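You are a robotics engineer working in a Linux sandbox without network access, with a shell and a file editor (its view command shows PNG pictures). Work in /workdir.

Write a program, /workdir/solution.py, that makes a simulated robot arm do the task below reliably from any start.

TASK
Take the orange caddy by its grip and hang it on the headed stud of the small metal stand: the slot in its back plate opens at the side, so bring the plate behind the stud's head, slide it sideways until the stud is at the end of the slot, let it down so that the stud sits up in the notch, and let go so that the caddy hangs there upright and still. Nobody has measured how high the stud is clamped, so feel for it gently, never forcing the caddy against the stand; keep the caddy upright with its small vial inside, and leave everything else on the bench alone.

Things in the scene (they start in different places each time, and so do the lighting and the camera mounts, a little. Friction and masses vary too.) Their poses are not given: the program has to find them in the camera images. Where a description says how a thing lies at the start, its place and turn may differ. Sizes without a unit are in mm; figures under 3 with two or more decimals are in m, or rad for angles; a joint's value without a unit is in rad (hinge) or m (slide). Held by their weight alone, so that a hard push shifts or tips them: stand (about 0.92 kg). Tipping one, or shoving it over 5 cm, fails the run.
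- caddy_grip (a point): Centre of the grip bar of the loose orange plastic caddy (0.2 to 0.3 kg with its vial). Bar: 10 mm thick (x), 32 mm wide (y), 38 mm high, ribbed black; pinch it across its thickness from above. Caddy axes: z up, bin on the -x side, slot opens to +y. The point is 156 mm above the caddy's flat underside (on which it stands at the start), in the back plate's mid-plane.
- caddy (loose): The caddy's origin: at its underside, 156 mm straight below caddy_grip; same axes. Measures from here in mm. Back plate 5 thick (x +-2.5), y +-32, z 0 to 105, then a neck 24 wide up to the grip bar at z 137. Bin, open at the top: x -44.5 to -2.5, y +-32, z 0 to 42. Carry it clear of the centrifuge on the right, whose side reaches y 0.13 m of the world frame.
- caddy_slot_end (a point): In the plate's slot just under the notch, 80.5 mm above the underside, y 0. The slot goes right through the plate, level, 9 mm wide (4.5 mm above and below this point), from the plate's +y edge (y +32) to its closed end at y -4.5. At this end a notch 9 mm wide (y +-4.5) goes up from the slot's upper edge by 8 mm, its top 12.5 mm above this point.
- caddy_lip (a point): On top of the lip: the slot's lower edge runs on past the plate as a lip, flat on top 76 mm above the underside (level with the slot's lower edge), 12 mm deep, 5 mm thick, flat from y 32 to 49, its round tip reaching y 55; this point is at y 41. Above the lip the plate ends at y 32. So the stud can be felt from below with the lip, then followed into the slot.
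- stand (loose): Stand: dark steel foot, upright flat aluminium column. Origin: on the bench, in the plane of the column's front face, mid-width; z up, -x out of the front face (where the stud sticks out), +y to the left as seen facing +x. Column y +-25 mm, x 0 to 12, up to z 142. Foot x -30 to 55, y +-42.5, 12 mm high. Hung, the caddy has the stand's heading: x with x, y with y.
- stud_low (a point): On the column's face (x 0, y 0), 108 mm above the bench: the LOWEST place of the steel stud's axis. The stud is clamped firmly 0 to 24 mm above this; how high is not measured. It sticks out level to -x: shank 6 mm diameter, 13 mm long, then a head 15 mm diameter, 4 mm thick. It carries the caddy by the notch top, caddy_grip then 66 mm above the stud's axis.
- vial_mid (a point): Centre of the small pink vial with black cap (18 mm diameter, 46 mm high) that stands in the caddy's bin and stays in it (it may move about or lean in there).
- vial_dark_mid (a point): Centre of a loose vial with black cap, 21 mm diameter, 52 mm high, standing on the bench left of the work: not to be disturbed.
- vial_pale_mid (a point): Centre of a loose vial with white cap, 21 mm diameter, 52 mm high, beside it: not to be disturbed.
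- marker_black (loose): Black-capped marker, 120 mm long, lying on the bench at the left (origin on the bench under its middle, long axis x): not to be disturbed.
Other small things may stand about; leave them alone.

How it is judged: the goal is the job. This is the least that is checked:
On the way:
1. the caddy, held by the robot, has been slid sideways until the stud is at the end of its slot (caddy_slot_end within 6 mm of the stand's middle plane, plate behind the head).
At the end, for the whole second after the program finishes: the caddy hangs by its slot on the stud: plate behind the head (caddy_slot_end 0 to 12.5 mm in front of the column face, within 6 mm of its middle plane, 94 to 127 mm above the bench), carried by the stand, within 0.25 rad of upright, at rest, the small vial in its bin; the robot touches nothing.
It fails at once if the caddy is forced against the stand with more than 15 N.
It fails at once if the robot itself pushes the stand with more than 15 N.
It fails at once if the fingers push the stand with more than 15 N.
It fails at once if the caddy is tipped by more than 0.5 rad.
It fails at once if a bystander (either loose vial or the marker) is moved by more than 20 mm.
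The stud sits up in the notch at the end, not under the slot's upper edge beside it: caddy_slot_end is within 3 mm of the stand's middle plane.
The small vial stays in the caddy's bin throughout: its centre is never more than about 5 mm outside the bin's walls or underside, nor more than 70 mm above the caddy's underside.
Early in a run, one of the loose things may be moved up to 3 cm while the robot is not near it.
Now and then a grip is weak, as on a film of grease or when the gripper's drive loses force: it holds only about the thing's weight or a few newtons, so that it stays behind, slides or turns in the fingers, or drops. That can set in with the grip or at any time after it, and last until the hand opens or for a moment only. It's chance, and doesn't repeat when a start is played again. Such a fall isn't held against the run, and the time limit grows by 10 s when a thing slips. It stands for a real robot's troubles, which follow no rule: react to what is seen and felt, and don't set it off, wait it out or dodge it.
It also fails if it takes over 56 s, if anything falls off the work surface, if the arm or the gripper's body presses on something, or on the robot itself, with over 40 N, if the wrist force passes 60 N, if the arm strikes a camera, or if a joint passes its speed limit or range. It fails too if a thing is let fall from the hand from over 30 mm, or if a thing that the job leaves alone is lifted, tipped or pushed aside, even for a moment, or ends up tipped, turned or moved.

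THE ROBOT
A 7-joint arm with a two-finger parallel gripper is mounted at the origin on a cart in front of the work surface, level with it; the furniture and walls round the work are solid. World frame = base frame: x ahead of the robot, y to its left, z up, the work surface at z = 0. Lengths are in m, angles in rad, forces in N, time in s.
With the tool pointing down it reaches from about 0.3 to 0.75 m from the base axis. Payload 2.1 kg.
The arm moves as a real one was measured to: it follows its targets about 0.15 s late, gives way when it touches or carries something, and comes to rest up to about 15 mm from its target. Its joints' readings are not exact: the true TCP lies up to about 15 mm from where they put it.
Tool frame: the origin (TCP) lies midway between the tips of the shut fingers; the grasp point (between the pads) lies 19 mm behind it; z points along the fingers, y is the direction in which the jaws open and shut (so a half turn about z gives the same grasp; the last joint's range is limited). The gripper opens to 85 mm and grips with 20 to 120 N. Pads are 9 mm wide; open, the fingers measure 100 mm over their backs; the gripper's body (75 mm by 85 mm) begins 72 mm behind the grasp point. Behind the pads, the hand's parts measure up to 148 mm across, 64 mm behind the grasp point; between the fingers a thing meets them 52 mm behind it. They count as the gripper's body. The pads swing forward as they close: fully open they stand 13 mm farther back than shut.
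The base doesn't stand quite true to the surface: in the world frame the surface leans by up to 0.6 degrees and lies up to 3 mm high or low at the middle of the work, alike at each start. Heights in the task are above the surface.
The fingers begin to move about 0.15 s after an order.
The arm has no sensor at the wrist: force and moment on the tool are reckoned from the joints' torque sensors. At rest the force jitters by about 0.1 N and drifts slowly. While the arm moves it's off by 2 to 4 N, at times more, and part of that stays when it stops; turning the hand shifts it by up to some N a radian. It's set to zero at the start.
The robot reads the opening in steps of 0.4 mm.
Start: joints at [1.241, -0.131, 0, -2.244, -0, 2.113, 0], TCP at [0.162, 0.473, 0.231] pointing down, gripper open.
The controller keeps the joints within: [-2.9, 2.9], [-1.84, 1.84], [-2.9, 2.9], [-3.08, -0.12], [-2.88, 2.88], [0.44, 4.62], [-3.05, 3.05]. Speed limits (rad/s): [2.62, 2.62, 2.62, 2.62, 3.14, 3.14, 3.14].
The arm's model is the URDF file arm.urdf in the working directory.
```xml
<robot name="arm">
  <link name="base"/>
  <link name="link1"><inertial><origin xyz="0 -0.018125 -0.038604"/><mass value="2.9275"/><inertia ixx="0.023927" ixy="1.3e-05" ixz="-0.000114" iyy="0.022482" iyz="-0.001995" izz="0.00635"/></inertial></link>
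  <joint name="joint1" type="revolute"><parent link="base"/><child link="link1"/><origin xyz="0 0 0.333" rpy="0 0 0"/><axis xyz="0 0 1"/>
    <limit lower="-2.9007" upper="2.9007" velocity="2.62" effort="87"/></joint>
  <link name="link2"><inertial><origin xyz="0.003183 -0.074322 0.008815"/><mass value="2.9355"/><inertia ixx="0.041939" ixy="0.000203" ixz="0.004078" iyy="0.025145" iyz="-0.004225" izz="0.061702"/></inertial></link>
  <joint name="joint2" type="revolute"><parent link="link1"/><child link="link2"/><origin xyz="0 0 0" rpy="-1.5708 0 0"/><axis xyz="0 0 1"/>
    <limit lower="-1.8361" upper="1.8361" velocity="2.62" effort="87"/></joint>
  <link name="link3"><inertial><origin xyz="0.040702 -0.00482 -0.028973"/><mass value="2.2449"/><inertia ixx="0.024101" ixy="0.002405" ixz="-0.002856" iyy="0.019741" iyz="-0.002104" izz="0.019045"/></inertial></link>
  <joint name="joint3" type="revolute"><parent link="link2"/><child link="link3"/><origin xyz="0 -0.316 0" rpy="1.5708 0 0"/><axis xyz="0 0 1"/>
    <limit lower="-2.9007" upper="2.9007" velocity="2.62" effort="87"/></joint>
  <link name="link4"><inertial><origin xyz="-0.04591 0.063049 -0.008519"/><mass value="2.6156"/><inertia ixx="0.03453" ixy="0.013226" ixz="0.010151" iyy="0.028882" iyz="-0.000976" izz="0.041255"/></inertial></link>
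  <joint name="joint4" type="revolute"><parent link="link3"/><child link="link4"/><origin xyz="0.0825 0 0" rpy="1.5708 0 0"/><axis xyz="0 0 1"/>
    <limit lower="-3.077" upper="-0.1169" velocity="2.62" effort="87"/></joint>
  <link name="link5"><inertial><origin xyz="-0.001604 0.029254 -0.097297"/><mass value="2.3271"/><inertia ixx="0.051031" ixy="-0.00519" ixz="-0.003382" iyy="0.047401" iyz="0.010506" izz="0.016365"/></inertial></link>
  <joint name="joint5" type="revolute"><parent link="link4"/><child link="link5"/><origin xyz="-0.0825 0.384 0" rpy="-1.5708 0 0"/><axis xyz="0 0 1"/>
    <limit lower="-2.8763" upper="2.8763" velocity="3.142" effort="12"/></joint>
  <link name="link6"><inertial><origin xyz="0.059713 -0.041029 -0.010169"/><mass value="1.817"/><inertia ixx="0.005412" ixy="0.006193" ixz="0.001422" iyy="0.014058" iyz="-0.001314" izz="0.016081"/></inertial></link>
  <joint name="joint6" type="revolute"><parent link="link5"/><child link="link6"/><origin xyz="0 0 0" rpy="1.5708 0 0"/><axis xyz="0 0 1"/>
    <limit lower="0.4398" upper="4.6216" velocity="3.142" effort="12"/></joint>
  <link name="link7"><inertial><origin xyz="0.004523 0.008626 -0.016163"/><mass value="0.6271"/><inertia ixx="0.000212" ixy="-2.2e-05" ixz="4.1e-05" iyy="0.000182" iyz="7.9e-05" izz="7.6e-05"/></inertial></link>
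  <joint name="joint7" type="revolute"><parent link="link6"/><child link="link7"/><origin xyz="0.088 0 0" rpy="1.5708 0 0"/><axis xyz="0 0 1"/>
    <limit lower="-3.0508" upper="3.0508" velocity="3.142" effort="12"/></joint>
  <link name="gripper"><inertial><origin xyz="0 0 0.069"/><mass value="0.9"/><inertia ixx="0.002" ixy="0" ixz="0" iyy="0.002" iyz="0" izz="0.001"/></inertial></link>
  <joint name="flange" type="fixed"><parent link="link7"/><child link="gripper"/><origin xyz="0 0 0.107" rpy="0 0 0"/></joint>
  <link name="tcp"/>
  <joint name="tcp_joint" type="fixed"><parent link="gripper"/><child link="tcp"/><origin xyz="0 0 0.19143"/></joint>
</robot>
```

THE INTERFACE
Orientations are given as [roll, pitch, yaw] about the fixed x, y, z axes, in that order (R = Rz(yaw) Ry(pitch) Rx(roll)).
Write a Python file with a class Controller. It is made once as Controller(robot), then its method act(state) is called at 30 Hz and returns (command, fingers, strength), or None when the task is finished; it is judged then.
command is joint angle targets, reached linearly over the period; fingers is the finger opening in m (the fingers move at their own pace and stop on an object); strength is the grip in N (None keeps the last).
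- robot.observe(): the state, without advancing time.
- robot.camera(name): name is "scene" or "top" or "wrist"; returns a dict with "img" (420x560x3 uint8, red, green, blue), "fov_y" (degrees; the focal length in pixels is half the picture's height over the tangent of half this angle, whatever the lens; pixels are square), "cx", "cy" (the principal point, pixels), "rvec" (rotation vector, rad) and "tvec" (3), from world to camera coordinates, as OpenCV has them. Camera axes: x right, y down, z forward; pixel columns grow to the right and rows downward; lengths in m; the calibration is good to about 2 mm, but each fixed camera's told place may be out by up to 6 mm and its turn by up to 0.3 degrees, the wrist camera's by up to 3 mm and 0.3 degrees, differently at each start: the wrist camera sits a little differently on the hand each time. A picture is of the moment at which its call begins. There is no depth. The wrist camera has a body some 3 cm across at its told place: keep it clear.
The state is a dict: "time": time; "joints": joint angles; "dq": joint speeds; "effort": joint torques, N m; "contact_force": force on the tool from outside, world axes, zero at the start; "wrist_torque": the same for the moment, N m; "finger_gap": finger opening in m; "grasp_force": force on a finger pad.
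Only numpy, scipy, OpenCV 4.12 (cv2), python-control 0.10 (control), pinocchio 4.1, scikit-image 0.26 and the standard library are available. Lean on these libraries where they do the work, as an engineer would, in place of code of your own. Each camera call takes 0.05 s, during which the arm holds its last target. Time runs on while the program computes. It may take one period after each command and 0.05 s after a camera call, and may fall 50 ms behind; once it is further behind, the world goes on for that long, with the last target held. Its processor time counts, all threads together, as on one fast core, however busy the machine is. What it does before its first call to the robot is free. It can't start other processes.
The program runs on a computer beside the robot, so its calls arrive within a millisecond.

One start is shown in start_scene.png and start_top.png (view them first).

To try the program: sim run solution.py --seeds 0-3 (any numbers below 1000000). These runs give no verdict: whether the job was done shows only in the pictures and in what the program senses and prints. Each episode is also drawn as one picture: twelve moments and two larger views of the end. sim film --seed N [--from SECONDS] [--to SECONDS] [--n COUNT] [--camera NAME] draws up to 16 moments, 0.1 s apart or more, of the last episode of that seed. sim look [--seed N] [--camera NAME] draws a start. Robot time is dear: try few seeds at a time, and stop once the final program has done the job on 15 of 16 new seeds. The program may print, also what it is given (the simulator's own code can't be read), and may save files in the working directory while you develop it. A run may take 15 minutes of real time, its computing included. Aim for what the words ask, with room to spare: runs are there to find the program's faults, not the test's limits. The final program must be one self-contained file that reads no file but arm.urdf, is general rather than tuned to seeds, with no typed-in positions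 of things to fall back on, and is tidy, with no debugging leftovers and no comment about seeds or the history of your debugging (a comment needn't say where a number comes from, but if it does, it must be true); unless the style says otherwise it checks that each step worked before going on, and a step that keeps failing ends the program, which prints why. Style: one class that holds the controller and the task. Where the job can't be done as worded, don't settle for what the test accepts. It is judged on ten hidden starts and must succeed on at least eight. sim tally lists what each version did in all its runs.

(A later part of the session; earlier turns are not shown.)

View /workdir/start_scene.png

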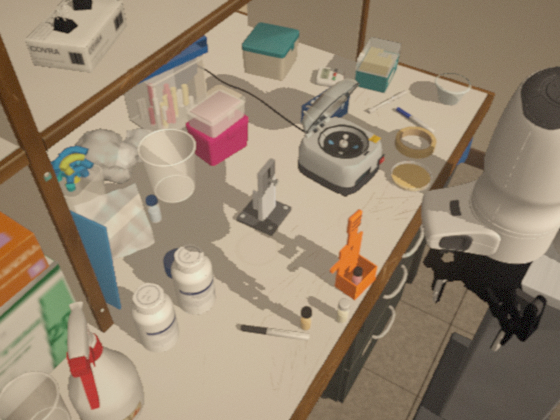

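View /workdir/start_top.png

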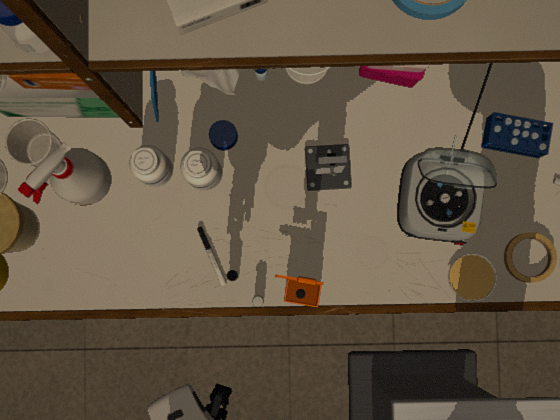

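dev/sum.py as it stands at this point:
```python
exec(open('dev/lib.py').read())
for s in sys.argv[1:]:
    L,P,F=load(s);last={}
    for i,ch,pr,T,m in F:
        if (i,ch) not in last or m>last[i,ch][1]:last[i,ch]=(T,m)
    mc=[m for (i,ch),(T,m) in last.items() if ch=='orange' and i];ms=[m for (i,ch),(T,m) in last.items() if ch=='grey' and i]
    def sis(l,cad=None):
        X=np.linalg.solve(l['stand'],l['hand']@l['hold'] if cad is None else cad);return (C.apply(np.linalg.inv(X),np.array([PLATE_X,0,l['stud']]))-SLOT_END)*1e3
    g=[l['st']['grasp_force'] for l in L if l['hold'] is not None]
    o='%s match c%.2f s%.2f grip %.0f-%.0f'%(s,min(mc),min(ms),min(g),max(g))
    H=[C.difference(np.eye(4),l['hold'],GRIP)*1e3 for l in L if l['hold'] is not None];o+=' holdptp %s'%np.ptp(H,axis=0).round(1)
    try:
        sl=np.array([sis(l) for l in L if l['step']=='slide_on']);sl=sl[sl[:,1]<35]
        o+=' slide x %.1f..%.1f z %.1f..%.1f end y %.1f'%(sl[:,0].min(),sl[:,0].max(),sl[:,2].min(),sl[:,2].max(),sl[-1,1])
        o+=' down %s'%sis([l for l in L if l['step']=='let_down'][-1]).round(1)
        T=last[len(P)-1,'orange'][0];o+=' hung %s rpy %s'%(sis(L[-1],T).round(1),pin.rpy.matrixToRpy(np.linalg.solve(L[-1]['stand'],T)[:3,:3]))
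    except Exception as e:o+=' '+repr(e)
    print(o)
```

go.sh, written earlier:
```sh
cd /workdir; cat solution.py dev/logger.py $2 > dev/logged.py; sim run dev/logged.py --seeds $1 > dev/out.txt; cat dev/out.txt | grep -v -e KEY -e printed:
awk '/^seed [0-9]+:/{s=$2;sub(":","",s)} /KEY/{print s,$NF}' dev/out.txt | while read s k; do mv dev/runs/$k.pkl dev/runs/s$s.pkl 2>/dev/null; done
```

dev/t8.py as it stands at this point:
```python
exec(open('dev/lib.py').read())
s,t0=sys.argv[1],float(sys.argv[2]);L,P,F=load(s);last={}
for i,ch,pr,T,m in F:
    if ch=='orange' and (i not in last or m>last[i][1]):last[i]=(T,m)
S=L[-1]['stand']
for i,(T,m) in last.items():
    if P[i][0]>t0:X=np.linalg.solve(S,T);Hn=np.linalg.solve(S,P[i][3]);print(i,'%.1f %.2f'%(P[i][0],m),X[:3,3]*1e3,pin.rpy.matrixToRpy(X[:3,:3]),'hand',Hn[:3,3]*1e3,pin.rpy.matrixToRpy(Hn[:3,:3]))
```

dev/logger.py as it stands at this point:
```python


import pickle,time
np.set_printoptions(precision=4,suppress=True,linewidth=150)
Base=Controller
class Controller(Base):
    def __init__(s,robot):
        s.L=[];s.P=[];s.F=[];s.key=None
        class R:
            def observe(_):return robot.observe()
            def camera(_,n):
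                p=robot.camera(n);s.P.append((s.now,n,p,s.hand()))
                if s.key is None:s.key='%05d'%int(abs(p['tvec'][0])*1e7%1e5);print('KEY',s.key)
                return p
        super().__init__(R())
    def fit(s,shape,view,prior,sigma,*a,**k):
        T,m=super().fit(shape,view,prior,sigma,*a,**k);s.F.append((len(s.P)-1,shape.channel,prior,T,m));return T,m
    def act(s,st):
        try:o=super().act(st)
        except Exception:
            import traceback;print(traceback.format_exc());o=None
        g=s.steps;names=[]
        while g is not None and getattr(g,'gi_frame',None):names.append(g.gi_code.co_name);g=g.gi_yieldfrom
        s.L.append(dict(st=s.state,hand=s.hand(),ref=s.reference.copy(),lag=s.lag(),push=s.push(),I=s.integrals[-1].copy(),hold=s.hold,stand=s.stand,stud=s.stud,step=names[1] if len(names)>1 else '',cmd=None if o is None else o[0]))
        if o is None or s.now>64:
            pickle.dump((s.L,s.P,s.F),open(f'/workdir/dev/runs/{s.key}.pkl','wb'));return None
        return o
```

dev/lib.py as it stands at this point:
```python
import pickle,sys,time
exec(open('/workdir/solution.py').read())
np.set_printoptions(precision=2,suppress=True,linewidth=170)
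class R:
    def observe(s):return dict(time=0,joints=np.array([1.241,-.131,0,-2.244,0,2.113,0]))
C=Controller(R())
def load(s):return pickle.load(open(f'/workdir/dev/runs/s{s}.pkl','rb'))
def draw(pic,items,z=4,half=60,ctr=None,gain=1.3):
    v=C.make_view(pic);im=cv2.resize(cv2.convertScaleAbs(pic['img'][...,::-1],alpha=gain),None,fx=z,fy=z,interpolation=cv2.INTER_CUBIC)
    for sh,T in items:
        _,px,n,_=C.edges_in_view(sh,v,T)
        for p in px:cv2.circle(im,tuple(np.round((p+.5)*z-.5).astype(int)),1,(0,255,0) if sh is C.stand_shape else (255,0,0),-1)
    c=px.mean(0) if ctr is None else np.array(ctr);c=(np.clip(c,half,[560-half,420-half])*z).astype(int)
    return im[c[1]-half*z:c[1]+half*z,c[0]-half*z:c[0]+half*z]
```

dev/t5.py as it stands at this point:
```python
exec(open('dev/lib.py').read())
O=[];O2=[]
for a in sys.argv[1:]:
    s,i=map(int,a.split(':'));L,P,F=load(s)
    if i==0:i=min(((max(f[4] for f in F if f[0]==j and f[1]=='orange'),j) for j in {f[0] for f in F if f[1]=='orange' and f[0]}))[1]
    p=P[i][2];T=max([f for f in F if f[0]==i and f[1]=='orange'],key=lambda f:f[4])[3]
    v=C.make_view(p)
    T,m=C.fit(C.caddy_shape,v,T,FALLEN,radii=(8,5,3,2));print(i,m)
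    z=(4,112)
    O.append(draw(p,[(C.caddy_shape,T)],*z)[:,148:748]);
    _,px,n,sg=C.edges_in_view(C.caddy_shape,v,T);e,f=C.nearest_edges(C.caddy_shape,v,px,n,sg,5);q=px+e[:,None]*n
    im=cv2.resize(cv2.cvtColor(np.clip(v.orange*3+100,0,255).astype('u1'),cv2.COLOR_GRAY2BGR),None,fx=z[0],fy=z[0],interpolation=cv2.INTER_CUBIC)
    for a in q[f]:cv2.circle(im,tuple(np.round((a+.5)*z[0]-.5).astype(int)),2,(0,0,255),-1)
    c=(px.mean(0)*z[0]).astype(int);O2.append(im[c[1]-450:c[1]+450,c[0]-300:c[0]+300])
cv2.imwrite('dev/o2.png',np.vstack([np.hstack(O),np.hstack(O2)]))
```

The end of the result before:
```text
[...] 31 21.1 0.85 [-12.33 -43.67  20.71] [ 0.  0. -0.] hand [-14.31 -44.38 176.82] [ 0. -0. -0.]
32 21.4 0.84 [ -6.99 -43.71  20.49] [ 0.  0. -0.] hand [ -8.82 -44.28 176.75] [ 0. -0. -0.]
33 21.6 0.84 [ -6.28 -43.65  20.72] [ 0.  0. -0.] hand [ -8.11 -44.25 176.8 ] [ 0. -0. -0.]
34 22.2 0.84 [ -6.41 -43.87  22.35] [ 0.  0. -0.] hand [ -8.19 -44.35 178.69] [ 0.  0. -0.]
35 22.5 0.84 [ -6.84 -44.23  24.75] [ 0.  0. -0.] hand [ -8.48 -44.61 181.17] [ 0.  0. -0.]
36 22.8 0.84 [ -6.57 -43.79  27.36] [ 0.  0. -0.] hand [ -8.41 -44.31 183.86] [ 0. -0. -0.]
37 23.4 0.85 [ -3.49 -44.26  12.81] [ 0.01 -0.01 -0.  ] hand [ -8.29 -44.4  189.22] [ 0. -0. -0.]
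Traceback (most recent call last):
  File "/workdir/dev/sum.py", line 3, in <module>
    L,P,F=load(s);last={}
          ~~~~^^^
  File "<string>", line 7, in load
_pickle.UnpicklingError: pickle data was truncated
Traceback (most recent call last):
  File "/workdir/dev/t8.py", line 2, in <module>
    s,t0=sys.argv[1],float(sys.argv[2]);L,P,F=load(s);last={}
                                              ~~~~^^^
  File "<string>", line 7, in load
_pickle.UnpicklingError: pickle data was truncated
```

```bash
cd /workdir; python dev/t8.py 6 6.5|head -13;  python dev/t8.py 6 23 | head -12; python - <<'E'
import sys
exec(open('dev/lib.py').read())
L,P,F=load(6)
for l in L:
    t=l['st']['time']
    if (6.3<t<10.6 or 23.3<t<27.5) and L.index(l)%3==0 if False else (6.3<t<10.6 or 23.3<t<27.5) and round(t*30)%4==0:print('%.2f %s gap %.1f f %.1f'%(t,l['step'],l['st']['finger_gap']*1e3,l['st']['grasp_force']),l['push'],l['lag']*1e3,np.linalg.solve(l['stand'],l['hand'])[:3,3]*1e3)
E
sim film --seed 6 --from 23 --to 27.5 --n 16 --camera wrist
```

```text
4 7.1 0.92 [-152.85 -102.72    1.34] [-0.    0.   -0.05] hand [-154.65 -102.69  157.41] [-0.   -0.   -0.05]
5 7.4 0.93 [-153.21 -102.91    1.4 ] [ 0.    0.   -0.05] hand [-154.81 -102.83  157.71] [-0.    0.   -0.04]
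6 7.7 0.94 [-152.88 -102.42   15.94] [ 0.    0.   -0.04] hand [-154.66 -102.93  171.79] [ 0.   -0.   -0.04]
7 8.0 0.93 [-153.64 -103.28   21.66] [ 0.    0.01 -0.05] hand [-155.19 -103.79  177.69] [ 0.    0.   -0.05]
8 8.3 0.93 [-149.24 -100.66   21.54] [ 0.    0.   -0.04] hand [-150.97 -101.31  177.59] [ 0.   -0.   -0.04]
9 8.6 0.95 [-125.97  -87.31   19.42] [ 0.01 -0.   -0.02] hand [-128.58  -88.05  177.29] [ 0.   -0.   -0.02]
10 8.9 0.90 [-103.59  -73.84   17.82] [ 0. -0. -0.] hand [-106.22  -74.73  176.86] [ 0. -0. -0.]
12 9.5 0.90 [-99.08 -71.58  17.76] [0. 0. 0.] hand [-101.48  -72.25  177.07] [ 0.  0. -0.]
13 9.8 0.90 [-83.54 -65.71  19.13] [ 0. -0. -0.] hand [-86.27 -66.43 178.76] [ 0. -0. -0.]
14 10.2 0.91 [-82.65 -65.99  17.45] [-0.  0. -0.] hand [-84.29 -65.99 176.97] [-0.    0.01 -0.  ]
15 13.8 0.97 [-82.21 -66.33   0.57] [-0. -0. -0.] hand [-83.88 -66.26 207.06] [-0.  0. -0.]
16 14.8 0.95 [-82.19 -66.     1.42] [-0. -0.  0.] hand [-81.88 -65.26 201.38] [-0.  0.  0.]
17 16.9 0.90 [-80.09 -65.6    1.72] [-0. -0. -0.] hand [-82.39 -65.42 157.88] [-0. -0.  0.]
37 23.4 0.85 [ -3.49 -44.26  12.81] [ 0.01 -0.01 -0.  ] hand [ -8.29 -44.4  189.22] [ 0. -0. -0.]
38 23.7 0.83 [ -3.33 -43.91  13.94] [ 0.01 -0.02  0.  ] hand [ -8.32 -44.28 189.32] [ 0. -0. -0.]
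39 27.3 0.20 [ 10.51 -72.25 -28.82] [-0.2  -0.3   0.13] hand [-45.28 -44.09 166.11] [ 0. -0. -0.]
40 27.6 0.16 [ 10.04 -51.78 -31.67] [-0.07 -0.31  0.08] hand [-45.24 -44.1  166.14] [ 0. -0. -0.]
41 27.8 0.15 [ -32.73 -100.23  -28.51] [-0.34 -0.04  0.07] hand [-45.26 -44.12 166.11] [ 0. -0. -0.]
42 29.7 0.44 [ -1.57 -96.8   -4.95] [ 0.27 -0.04  0.03] hand [-45.41 -44.55 196.44] [ 0. -0. -0.]
43 30.2 0.46 [ -1.69 -96.56  -4.68] [ 0.28 -0.04  0.03] hand [-45.08 -44.37 196.93] [ 0. -0. -0.]
44 30.6 0.43 [ -1.48 -96.62  -4.26] [ 0.28 -0.04  0.03] hand [-45.3  -44.51 196.66] [ 0. -0. -0.]
6.39 pick_up gap 43.8 f 0.0 [ 0.27  1.23 -0.54] [-0.18 -0.12 -0.08] [-131.8  -102.4   157.23]
6.53 pick_up gap 28.0 f 0.0 [ 0.02  0.75 -0.26] [-0.16 -0.13 -0.08] [-131.82 -102.39  157.23]
6.66 pick_up gap 8.7 f 48.4 [-2.4  -0.09  5.38] [-0.16 -0.19 -0.14] [-131.83 -102.33  157.28]
6.79 pick_up gap 7.9 f 78.4 [0.3  0.27 0.19] [-0.03 -0.17 -0.32] [-131.95 -102.36  157.47]
6.92 pick_up gap 7.9 f 78.4 [0.57 0.4  0.31] [-0.02 -0.19 -0.32] [-131.96 -102.35  157.47]
7.21 carry_to_stand gap 7.9 f 78.4 [0.15 0.1  0.37] [-0.04 -0.19 -0.25] [-131.95 -102.34  157.48]
7.34 carry_to_stand gap 7.9 f 78.3 [ 0.31 -0.04 -2.11] [ 0.01 -0.16  1.52] [-132.02 -102.42  157.62]
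7.46 carry_to_stand gap 7.9 f 78.3 [-0.11 -0.45 -2.65] [0.4  0.06 3.61] [-132.39 -102.75  159.29]
7.59 carry_to_stand gap 7.9 f 78.3 [ 0.21 -1.59 -2.55] [0.38 0.   2.72] [-132.3  -102.74  165.5 ]
7.74 carry_to_stand gap 7.9 f 78.3 [-0.05 -0.44 -1.62] [ 0.11 -0.17 -0.72] [-131.93 -102.59  174.69]
7.88 carry_to_stand gap 7.9 f 78.3 [-0.55 -0.03 -2.03] [ 0.67  0.41 -0.96] [-132.39 -103.26  177.96]
8.12 carry_to_stand gap 7.9 f 78.3 [-1.09 -0.54 -0.14] [0.98 0.55 0.79] [-132.6  -103.39  176.8 ]
8.26 carry_to_stand gap 7.9 f 78.3 [-0.98 -0.98 -0.28] [0.92 0.5  0.17] [-129.81 -101.72  177.42]
8.41 carry_to_stand gap 7.9 f 78.2 [-1.11 -0.59  0.71] [ 0.31  0.41 -0.38] [-121.63  -97.12  177.96]
8.54 carry_to_stand gap 7.9 f 78.1 [-0.87 -0.54  0.55] [0.5  0.38 0.23] [-112.07  -91.36  177.33]
8.66 carry_to_stand gap 7.5 f 83.1 [-1.03  0.23  1.12] [-1.03 -0.59  0.11] [-101.6   -84.92  177.4 ]
8.79 carry_to_stand gap 7.5 f 83.1 [-0.82 -0.8   0.16] [-0.33 -0.2   0.98] [-92.02 -79.35 176.53]
9.07 carry_to_stand gap 7.5 f 83.1 [ 1.42  0.85 -0.25] [-1.1  -0.63 -0.04] [-79.16 -71.71 177.53]
9.33 carry_to_stand gap 7.5 f 83.1 [ 1.  -0.6 -0.9] [-0.24 -0.2   0.43] [-103.31  -72.94  176.86]
9.47 carry_to_stand gap 7.5 f 83.1 [ 1.11 -1.41 -1.1 ] [0.45 0.05 0.46] [-103.15  -72.94  176.88]
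9.72 carry_to_stand gap 7.5 f 83.1 [-0.56 -0.68 -0.29] [ 1.45  0.64 -0.65] [-94.37 -69.71 178.46]
9.75 carry_to_stand gap 7.5 f 83.1 [ 0.01 -0.83 -0.45] [ 1.08  0.53 -0.76] [-92.16 -68.81 178.65]
9.87 wait gap 7.5 f 83.1 [-0.58 -0.29 -0.06] [0. 0. 0.] [-84.22 -65.57 178.66]
10.00 wait gap 7.5 f 83.1 [ 0.94  2.59 -0.25] [-5.42 -1.68  1.36] [-79.03 -63.34 177.18]
10.13 wait gap 7.5 f 83.1 [-1.53  1.69  1.14] [0.37 0.49 2.3 ] [-84.58 -66.11 176.38]
10.25 set_down gap 7.5 f 83.1 [-0.59  0.54  0.95] [ 2.15  0.9  -0.77] [-86.25 -66.69 179.49]
10.28 set_down gap 7.5 f 83.1 [-0.04  0.3   0.86] [ 1.97  0.81 -1.77] [-86.07 -66.58 180.47]
10.52 set_down gap 7.5 f 83.1 [-0.37  0.72  0.92] [ 1.05  0.33 -0.57] [-85.83 -66.39 179.16]
10.55 set_down gap 7.5 f 83.1 [-0.4   0.28  0.83] [ 0.93  0.27 -0.19] [-85.91 -66.43 178.75]
23.32 feel_for_stud gap 10.3 f 0.1 [ 0.45 -1.97  2.57] [-0.45 -0.02 -1.9 ] [ -8.11 -44.31 189.22]
23.35 feel_for_stud gap 10.3 f 0.1 [ 0.35 -2.12  2.62] [-0.32  0.01 -1.65] [ -8.25 -44.36 189.21]
23.47 wait gap 10.3 f 0.2 [ 0.53 -1.9   2.82] [ 0.03 -0.02  0.04] [ -8.38 -44.35 189.17]
23.60 wait gap 10.3 f 0.2 [ 0.12 -1.78  2.45] [-0.04 -0.07 -0.1 ] [ -8.32 -44.3  189.31]
23.85 set_down gap 10.3 f 0.1 [ 0.02 -1.35  1.33] [-0.02 -0.09 -0.11] [ -8.34 -44.27 189.29]
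23.88 set_down gap 10.3 f 0.2 [ 0.07 -1.3   1.08] [-0.01 -0.07 -0.12] [ -8.33 -44.29 189.28]
24.12 set_down gap 10.3 f 0.3 [ 0.3  -0.25  0.77] [ 0.87 -0.01 -2.92] [ -8.4  -44.37 188.69]
24.15 set_down gap 10.3 f 0.4 [ 0.37 -0.35  0.93] [ 1.03 -0.07 -3.24] [ -8.38 -44.32 188.19]
24.25 set_down gap 10.3 f 0.2 [0.19 0.03 0.8 ] [ 0.98 -0.14 -3.09] [ -7.82 -44.2  185.6 ]
24.28 set_down gap 10.3 f 0.1 [ 0.94 -0.23  0.39] [ 0.92 -0.09 -2.65] [ -7.59 -44.24 184.35]
24.52 set_down gap 10.3 f 0.0 [ 0.69 -0.31 -0.23] [ 0.47 -0.06  0.84] [ -6.   -44.15 175.15]
24.55 set_down gap 10.3 f 0.0 [ 0.74  0.2  -0.46] [ 0.41 -0.13  0.77] [ -5.77 -44.06 174.39]
24.65 set_down gap 10.3 f 0.0 [ 1.06  0.36 -0.37] [ 0.36 -0.29  0.06] [ -5.19 -43.85 172.66]
24.68 set_down gap 10.3 f 0.0 [ 0.92  0.28 -0.1 ] [ 0.35 -0.31 -0.3 ] [ -5.01 -43.82 172.21]
24.92 set_down gap 10.3 f 0.0 [0.33 0.3  0.34] [ 0.1  -0.02 -0.3 ] [ -3.63 -44.   167.14]
24.95 set_down gap 10.3 f 0.0 [0.21 0.66 0.64] [ 0.09 -0.03 -0.  ] [ -3.55 -43.98 166.45]
25.05 set_down gap 10.3 f 0.0 [-0.19  0.63  0.86] [ 0.11 -0.14  0.49] [ -3.48 -43.88 165.45]
25.08 set_down gap 10.3 f 0.0 [-0.11  0.73  1.21] [ 0.1  -0.14  0.48] [ -3.47 -43.87 165.45]
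25.32 set_down gap 10.3 f 0.0 [-0.13  1.13  1.41] [-1.15 -0.13  0.39] [ -3.61 -43.75 165.51]
25.35 set_down gap 10.3 f 0.0 [0.29 1.14 1.17] [-1.46 -0.14  0.34] [ -3.92 -43.71 165.55]
25.45 set_down gap 10.3 f 0.0 [1.13 1.53 0.34] [-1.35 -0.13  0.57] [ -6.41 -43.74 165.33]
25.48 set_down gap 10.3 f 0.0 [ 1.17  1.12 -0.08] [-1.11 -0.12  0.63] [ -7.47 -43.78 165.27]
25.72 set_down gap 10.3 f 0.0 [ 1.09  0.87 -1.79] [-0.17 -0.05 -0.03] [-14.22 -43.93 165.95]
25.75 set_down gap 10.3 f 0.0 [ 0.83  0.38 -1.59] [-0.1  -0.02 -0.1 ] [-15.12 -43.97 166.03]
25.85 set_down gap 10.3 f 0.0 [ 1.69  0.01 -1.49] [-0.08  0.19 -0.22] [-17.61 -44.18 166.15]
25.88 set_down gap 10.3 f 0.0 [ 1.28  0.04 -1.55] [-0.03  0.19 -0.15] [-18.5  -44.18 166.09]
26.12 set_down gap 10.3 f 0.0 [-0.8  -0.38 -1.33] [ 0.03 -0.08  0.08] [-24.43 -43.92 165.85]
26.15 set_down gap 10.3 f 0.0 [-0.68 -0.28 -1.16] [ 0.06 -0.08  0.11] [-25.29 -43.93 165.82]
26.25 set_down gap 10.3 f 0.0 [-0.14 -0.03 -0.26] [-0.01  0.04  0.  ] [-27.7  -44.04 165.93]
26.28 set_down gap 10.3 f 0.0 [-0.12 -0.59 -0.37] [-0.01  0.02 -0.03] [-28.54 -44.02 165.96]
26.52 set_down gap 10.3 f 0.0 [-0.45 -0.64  0.28] [ 0.08  0.03 -0.03] [-34.46 -44.04 165.97]
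26.55 set_down gap 10.3 f 0.0 [-0.51 -0.64  0.43] [ 0.1  -0.   -0.05] [-35.32 -44.01 165.99]
26.65 set_down gap 10.3 f 0.0 [-0.51  0.67  0.57] [ 0.08 -0.04 -0.02] [-37.8  -43.97 165.96]
26.68 set_down gap 10.3 f 0.0 [-0.13  0.84  0.37] [ 0.07 -0.05 -0.02] [-38.62 -43.96 165.95]
26.92 set_down gap 10.3 f 0.0 [-0.39  1.12  1.08] [ 0.26  0.03 -0.04] [-44.13 -44.05 165.98]
26.95 set_down gap 10.3 f 0.0 [-0.5   0.73  0.8 ] [ 0.28  0.03 -0.09] [-44.59 -44.06 166.03]
27.05 set_down gap 10.3 f 0.0 [-0.55 -0.14  0.44] [ 0.27  0.06 -0.19] [-45.25 -44.09 166.13]
27.08 set_down gap 10.3 f 0.0 [-0.75 -0.51  0.41] [ 0.29  0.05 -0.17] [-45.28 -44.08 166.11]
27.33 set_down gap 10.3 f 0.0 [-0.12 -0.67  0.33] [ 0. -0.  0.] [-45.26 -44.11 166.12]
27.46 set_down gap 10.3 f 0.0 [-0.06 -0.76  0.53] [0.   0.01 0.  ] [-45.26 -44.12 166.11]
picture: /workdir/pics/part_2_6.png
```

View /workdir/pics/part_2_6.png

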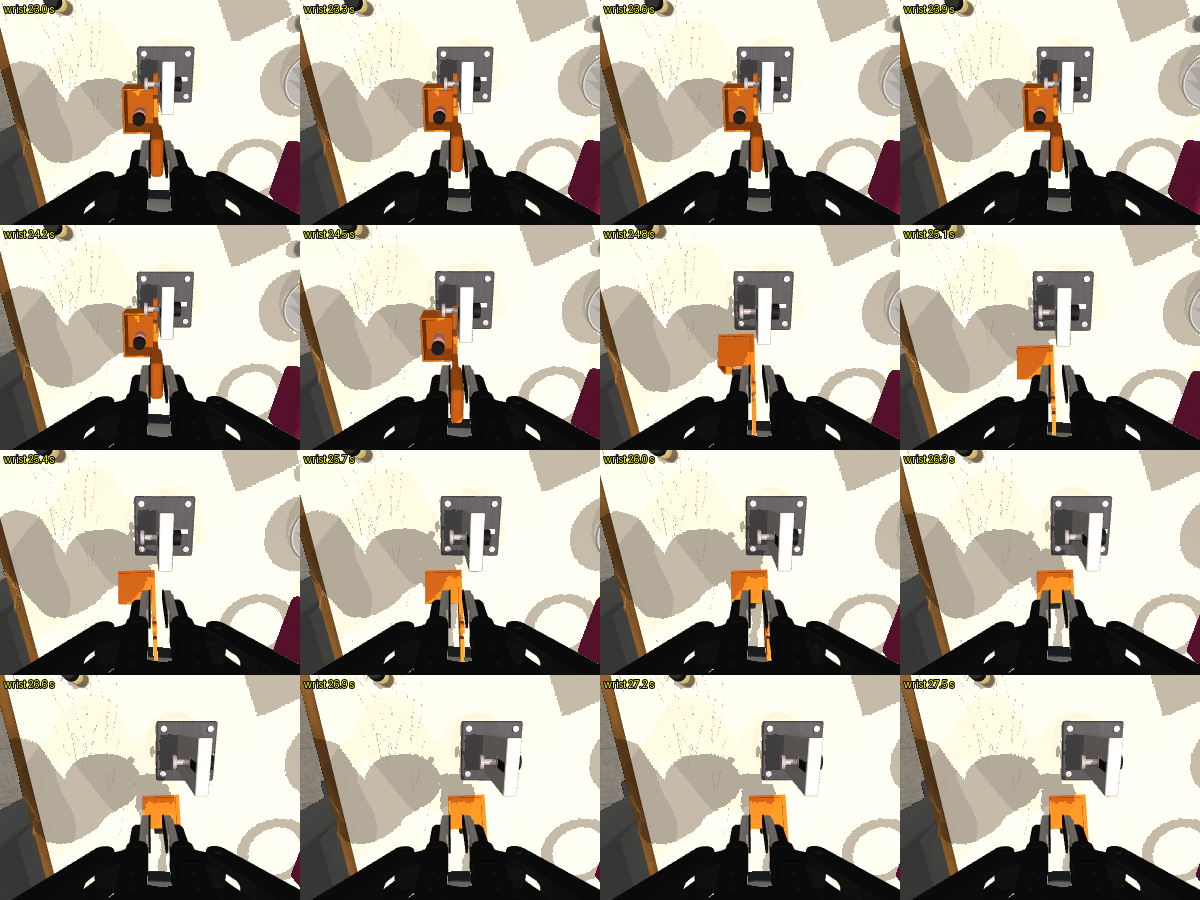

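```bash
cd /workdir; python - <<'E'
s=open('dev/logger.py').read()
s=s.replace("pickle.dump((s.L,s.P,s.F)","s.P=[(t,n,dict(p,img=cv2.imencode('.jpg',p['img'],[cv2.IMWRITE_JPEG_QUALITY,97])[1]),h) for t,n,p,h in s.P];pickle.dump((s.L,s.P,s.F)")
open('dev/logger.py','w').write(s)
s=open('dev/lib.py').read()
s=s.replace("def load(s):return pickle.load(open(f'/workdir/dev/runs/s{s}.pkl','rb'))","""def load(s):
    L,P,F=pickle.load(open(f'/workdir/dev/runs/s{s}.pkl','rb'))
    for _,_,p,_ in P:
        if p['img'].ndim<3:p['img']=cv2.imdecode(p['img'],1)
    return L,P,F""")
open('dev/lib.py','w').write(s)
E
cat > dev/grip.py <<'E'
exec(open('dev/lib.py').read())
for s in sys.argv[1:]:
    L,P,F=load(s);o=[];pv=None
    for l in L:
        if l['hold'] is None:pv=None;continue
        c=np.r_[l['st']['finger_gap']*1e3,l['st']['grasp_force'],C.apply(l['hold'],GRIP)*1e3,pin.log3(l['hold'][:3,:3])*1e3]
        if pv is None or (abs(c-pv)>[.3,3,1,1.2,1.2,6,6,8]).any():print(s,'%.1f'%l['st']['time'],l['step'],c.round(1));pv=c
E
bash dev/go.sh 3,6,11,17 | grep -v drawn; python dev/sum.py 3 6 11 17; python dev/grip.py 3 6 11 17 7 9 10 15 18
```

```text
seed 3: ran (36.15 s, 0.33 s of it while the program computed)
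  peaks (forces smoothed over 0.04 s; joint_speed as a share of its limit): {'wrist_N': 5.42, 'joint_speed': 0.48}
    9.7 s: the caddy has slid in the fingers
    25.0 s: felt the stud 121 mm above the bench
    27.1 s: the stand has moved
    34.7 s: the caddy hangs on the stud
seed 6: ran (25.85 s, 0.32 s of it while the program computed)
  peaks (forces smoothed over 0.04 s; joint_speed as a share of its limit): {'wrist_N': 5.73, 'joint_speed': 0.48}
    15.2 s: felt the stud 109 mm above the bench
    24.5 s: the caddy hangs on the stud
seed 11: ran (27.02 s, 0.32 s of it while the program computed)
  peaks (forces smoothed over 0.04 s; joint_speed as a share of its limit): {'wrist_N': 4.79, 'joint_speed': 0.47}
    16.1 s: felt the stud 125 mm above the bench
    25.6 s: the caddy hangs on the stud
seed 17: ran (27.08 s, 0.32 s of it while the program computed)
  peaks (forces smoothed over 0.04 s; joint_speed as a share of its limit): {'wrist_N': 6.22, 'joint_speed': 0.48}
    16.1 s: felt the stud 111 mm above the bench
    25.7 s: the caddy hangs on the stud
4 run
3 match c0.81 s0.74 grip 78-80 holdptp [0.1 2.2 3.  6.  3.6 6.9] slide x -0.5..0.3 z -0.2..0.4 end y -1.3 down [ 0.  -0.2  9.9] hung [-0.4 -0.1  9.3] rpy [-0.01 -0.04 -0.  ]
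6 match c0.83 s0.81 grip 78-79 holdptp [0.2 1.1 1.3 4.4 2.5 3.5] slide x -0.5..0.3 z -1.3..0.1 end y -1.2 down [-0.  -0.4  8.5] hung [-0.7  0.3  9.2] rpy [ 0.01 -0.04 -0.01]
11 match c0.83 s0.86 grip 78-78 holdptp [0.4 0.5 0.6 3.3 3.9 3. ] slide x -0.3..0.4 z -0.1..0.1 end y -1.4 down [ 0.  -0.2  9.8] hung [-1.1 -0.   9.9] rpy [-0.   -0.04 -0.  ]
17 match c0.72 s0.83 grip 78-79 holdptp [0.1 1.1 1.7 2.5 1.7 4.3] slide x -0.3..0.3 z -0.1..0.2 end y -1.3 down [ 0.  -0.2  9.9] hung [-0.6 -0.1 10. ] rpy [ 0.   -0.03 -0.01]
3 7.3 carry_to_stand [ 7.9 78.5  1.3  0.2 -0.3 -0.8  1.5 -0.8]
3 8.8 carry_to_stand [ 7.9 78.1  1.3  1.   1.  -2.   0.   0.4]
3 9.7 wait [ 7.9 78.1  1.3  2.1  2.7 -4.3 -1.4  5.6]
3 10.1 set_down [ 7.9 78.1  1.3  1.3  1.3 -3.1 -0.5  2.5]
3 16.7 carry_to_stand [ 7.9 78.5  1.3  0.7 -0.1 -1.8 -0.  -0.2]
3 18.3 carry_to_stand [ 7.9 78.1  1.2  1.6  1.2 -4.6 -1.1  1.2]
3 24.2 feel_for_stud [ 7.9 78.1  1.3  0.7 -0.1 -2.1  0.5 -1.3]
6 7.1 carry_to_stand [ 7.9 78.5  2.2  0.2  0.1  0.2  2.4 -1.1]
11 7.3 carry_to_stand [ 7.9 78.3  2.   0.2  0.2 -0.4 -3.9 -2.5]
17 7.1 carry_to_stand [ 7.9 78.5  1.   0.1 -0.5  0.3 -1.5 -0.5]
17 11.3 carry_to_stand [ 7.9 78.2  1.   0.9  0.8 -1.  -3.   3.1]
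17 16.1 feel_for_stud [ 7.9 78.   0.9 -0.3 -0.9  0.8 -1.6 -0.8]
17 16.2 feel_for_stud [ 7.5 77.9  0.9 -0.3 -0.9  0.8 -1.6 -0.8]
7 7.2 carry_to_stand [ 7.9 78.5  0.6  0.  -1.2  2.3 -1.2 -0.9]
9 7.2 carry_to_stand [ 7.5 78.5  2.4 -0.6 -2.2  4.1  0.3 -1.4]
10 7.2 carry_to_stand [ 7.9 78.5 -0.5  0.1 -0.7  0.2  0.2  0.4]
15 7.5 carry_to_stand [ 7.9 78.7 -1.1  0.8  0.3 -0.4  0.6  3.6]
15 9.7 carry_to_stand [ 7.9 78.2 -1.1 -0.2 -1.2  2.   1.5  0.2]
15 10.3 carry_to_stand [ 7.9 78.  -1.1  0.7  0.3  0.4  0.2  3.4]
18 7.3 carry_to_stand [ 7.5 78.6  1.7  0.2 -0.9  1.3  0.2 -4.5]
```

```bash
cd /workdir; python dev/show.py 3 7 12 13 58 60 61| grep -e "stand" | sed -n '1,6p;18,50p'; python dev/t5.py 3:7 3:13 17:0; cp dev/o2.png dev/o3.png; python - <<'E'
exec(open('dev/lib.py').read())
L,P,F=load(3)
ii=[i for i,p in enumerate(P) if 26.2<p[0]<27.6][-4:];print(ii)
O=[draw(P[i][2],[(C.stand_shape,[f[3] for f in F if f[0]==i and f[1]=='grey'][-1])],5,90)[:,100:800] for i in ii[:3]]
cv2.imwrite('dev/o2.png',np.hstack(O))
E
```

View /workdir/dev/o3.png

View /workdir/dev/o2.png

```text
0 0.0 stand 0.97 [582.06 369.27 120.01] [-0.32 -1.37 22.52]
1 2.4 stand 0.92 [613.06 363.41 125.94] [  2.42 -22.68   6.29]
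20 17.6 stand 0.88 [612.63 364.54 126.87] [  1.44 -24.07   7.98]
25 19.1 stand 0.86 [611.75 364.61 127.2 ] [  1.79 -23.55   8.08]
26 19.4 stand 0.86 [611.7  364.58 127.18] [  1.75 -23.78   7.55]
27 19.7 stand 0.84 [611.73 364.64 127.08] [  1.4  -23.86   8.53]
39 23.9 stand 0.89 [611.43 367.34 126.92] [-25.18 -28.2    7.3 ]
40 24.2 stand 0.88 [611.43 367.33 126.83] [-24.07 -28.58   7.5 ]
41 24.5 stand 0.89 [611.48 367.32 126.84] [-25.2  -28.51   7.71]
42 24.8 stand 0.90 [611.52 367.55 127.02] [-26.36 -28.15   6.97]
43 25.0 stand 0.88 [611.49 367.46 126.89] [-26.66 -28.96   7.42]
44 25.9 stand 0.87 [611.43 368.26 126.96] [-32.1  -28.78   6.16]
45 26.4 stand 0.87 [611.45 368.74 126.86] [-35.93 -28.09   6.15]
46 26.8 stand 0.83 [611.41 367.66 126.96] [-26.71 -28.54   6.67]
47 27.1 stand 0.87 [611.42 364.36 127.27] [  2.28 -28.11   8.85]
48 27.4 stand 0.86 [611.32 364.38 127.38] [  2.46 -28.83   7.78]
49 27.9 stand 0.88 [611.4  364.31 127.35] [  3.28 -28.05   8.61]
50 28.2 stand 0.89 [611.39 364.28 127.25] [  1.67 -28.06   8.43]
51 28.4 stand 0.88 [611.4  364.28 127.21] [  2.17 -27.98   8.35]
52 28.7 stand 0.89 [611.37 364.36 127.27] [  2.52 -28.11   7.81]
53 29.0 stand 0.90 [611.36 363.83 126.91] [  6.65 -28.37   8.83]
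54 29.3 stand 0.81 [611.23 364.37 127.14] [  1.29 -28.71   7.96]
55 29.6 stand 0.82 [611.13 364.36 127.08] [  0.62 -29.41   8.  ]
56 29.8 stand 0.81 [611.12 364.33 127.18] [  1.2  -29.27   7.98]
57 30.1 stand 0.80 [611.08 364.41 127.21] [  0.87 -29.28   7.55]
58 30.4 stand 0.77 [611.09 364.25 127.01] [  0.71 -29.41   8.63]
59 30.7 stand 0.79 [611.07 364.31 127.04] [  1.08 -29.52   8.65]
60 30.9 stand 0.78 [611.09 364.17 127.  ] [  2.06 -29.23   8.37]
61 31.3 stand 0.79 [611.07 364.13 126.91] [  2.33 -29.35   8.09]
62 31.9 stand 0.77 [611.   364.36 127.01] [  1.18 -29.51   8.57]
63 32.2 stand 0.76 [610.99 364.24 126.85] [  1.23 -29.56   9.91]
64 32.5 stand 0.74 [610.92 364.34 126.84] [  0.06 -29.31   9.94]
66 34.7 stand 0.79 [611.49 364.   127.28] [  0.66 -29.71   5.09]
7 0.7564766839378239
13 0.7204301075268817
7 0.6075268817204301
[45, 46, 47, 48]
```

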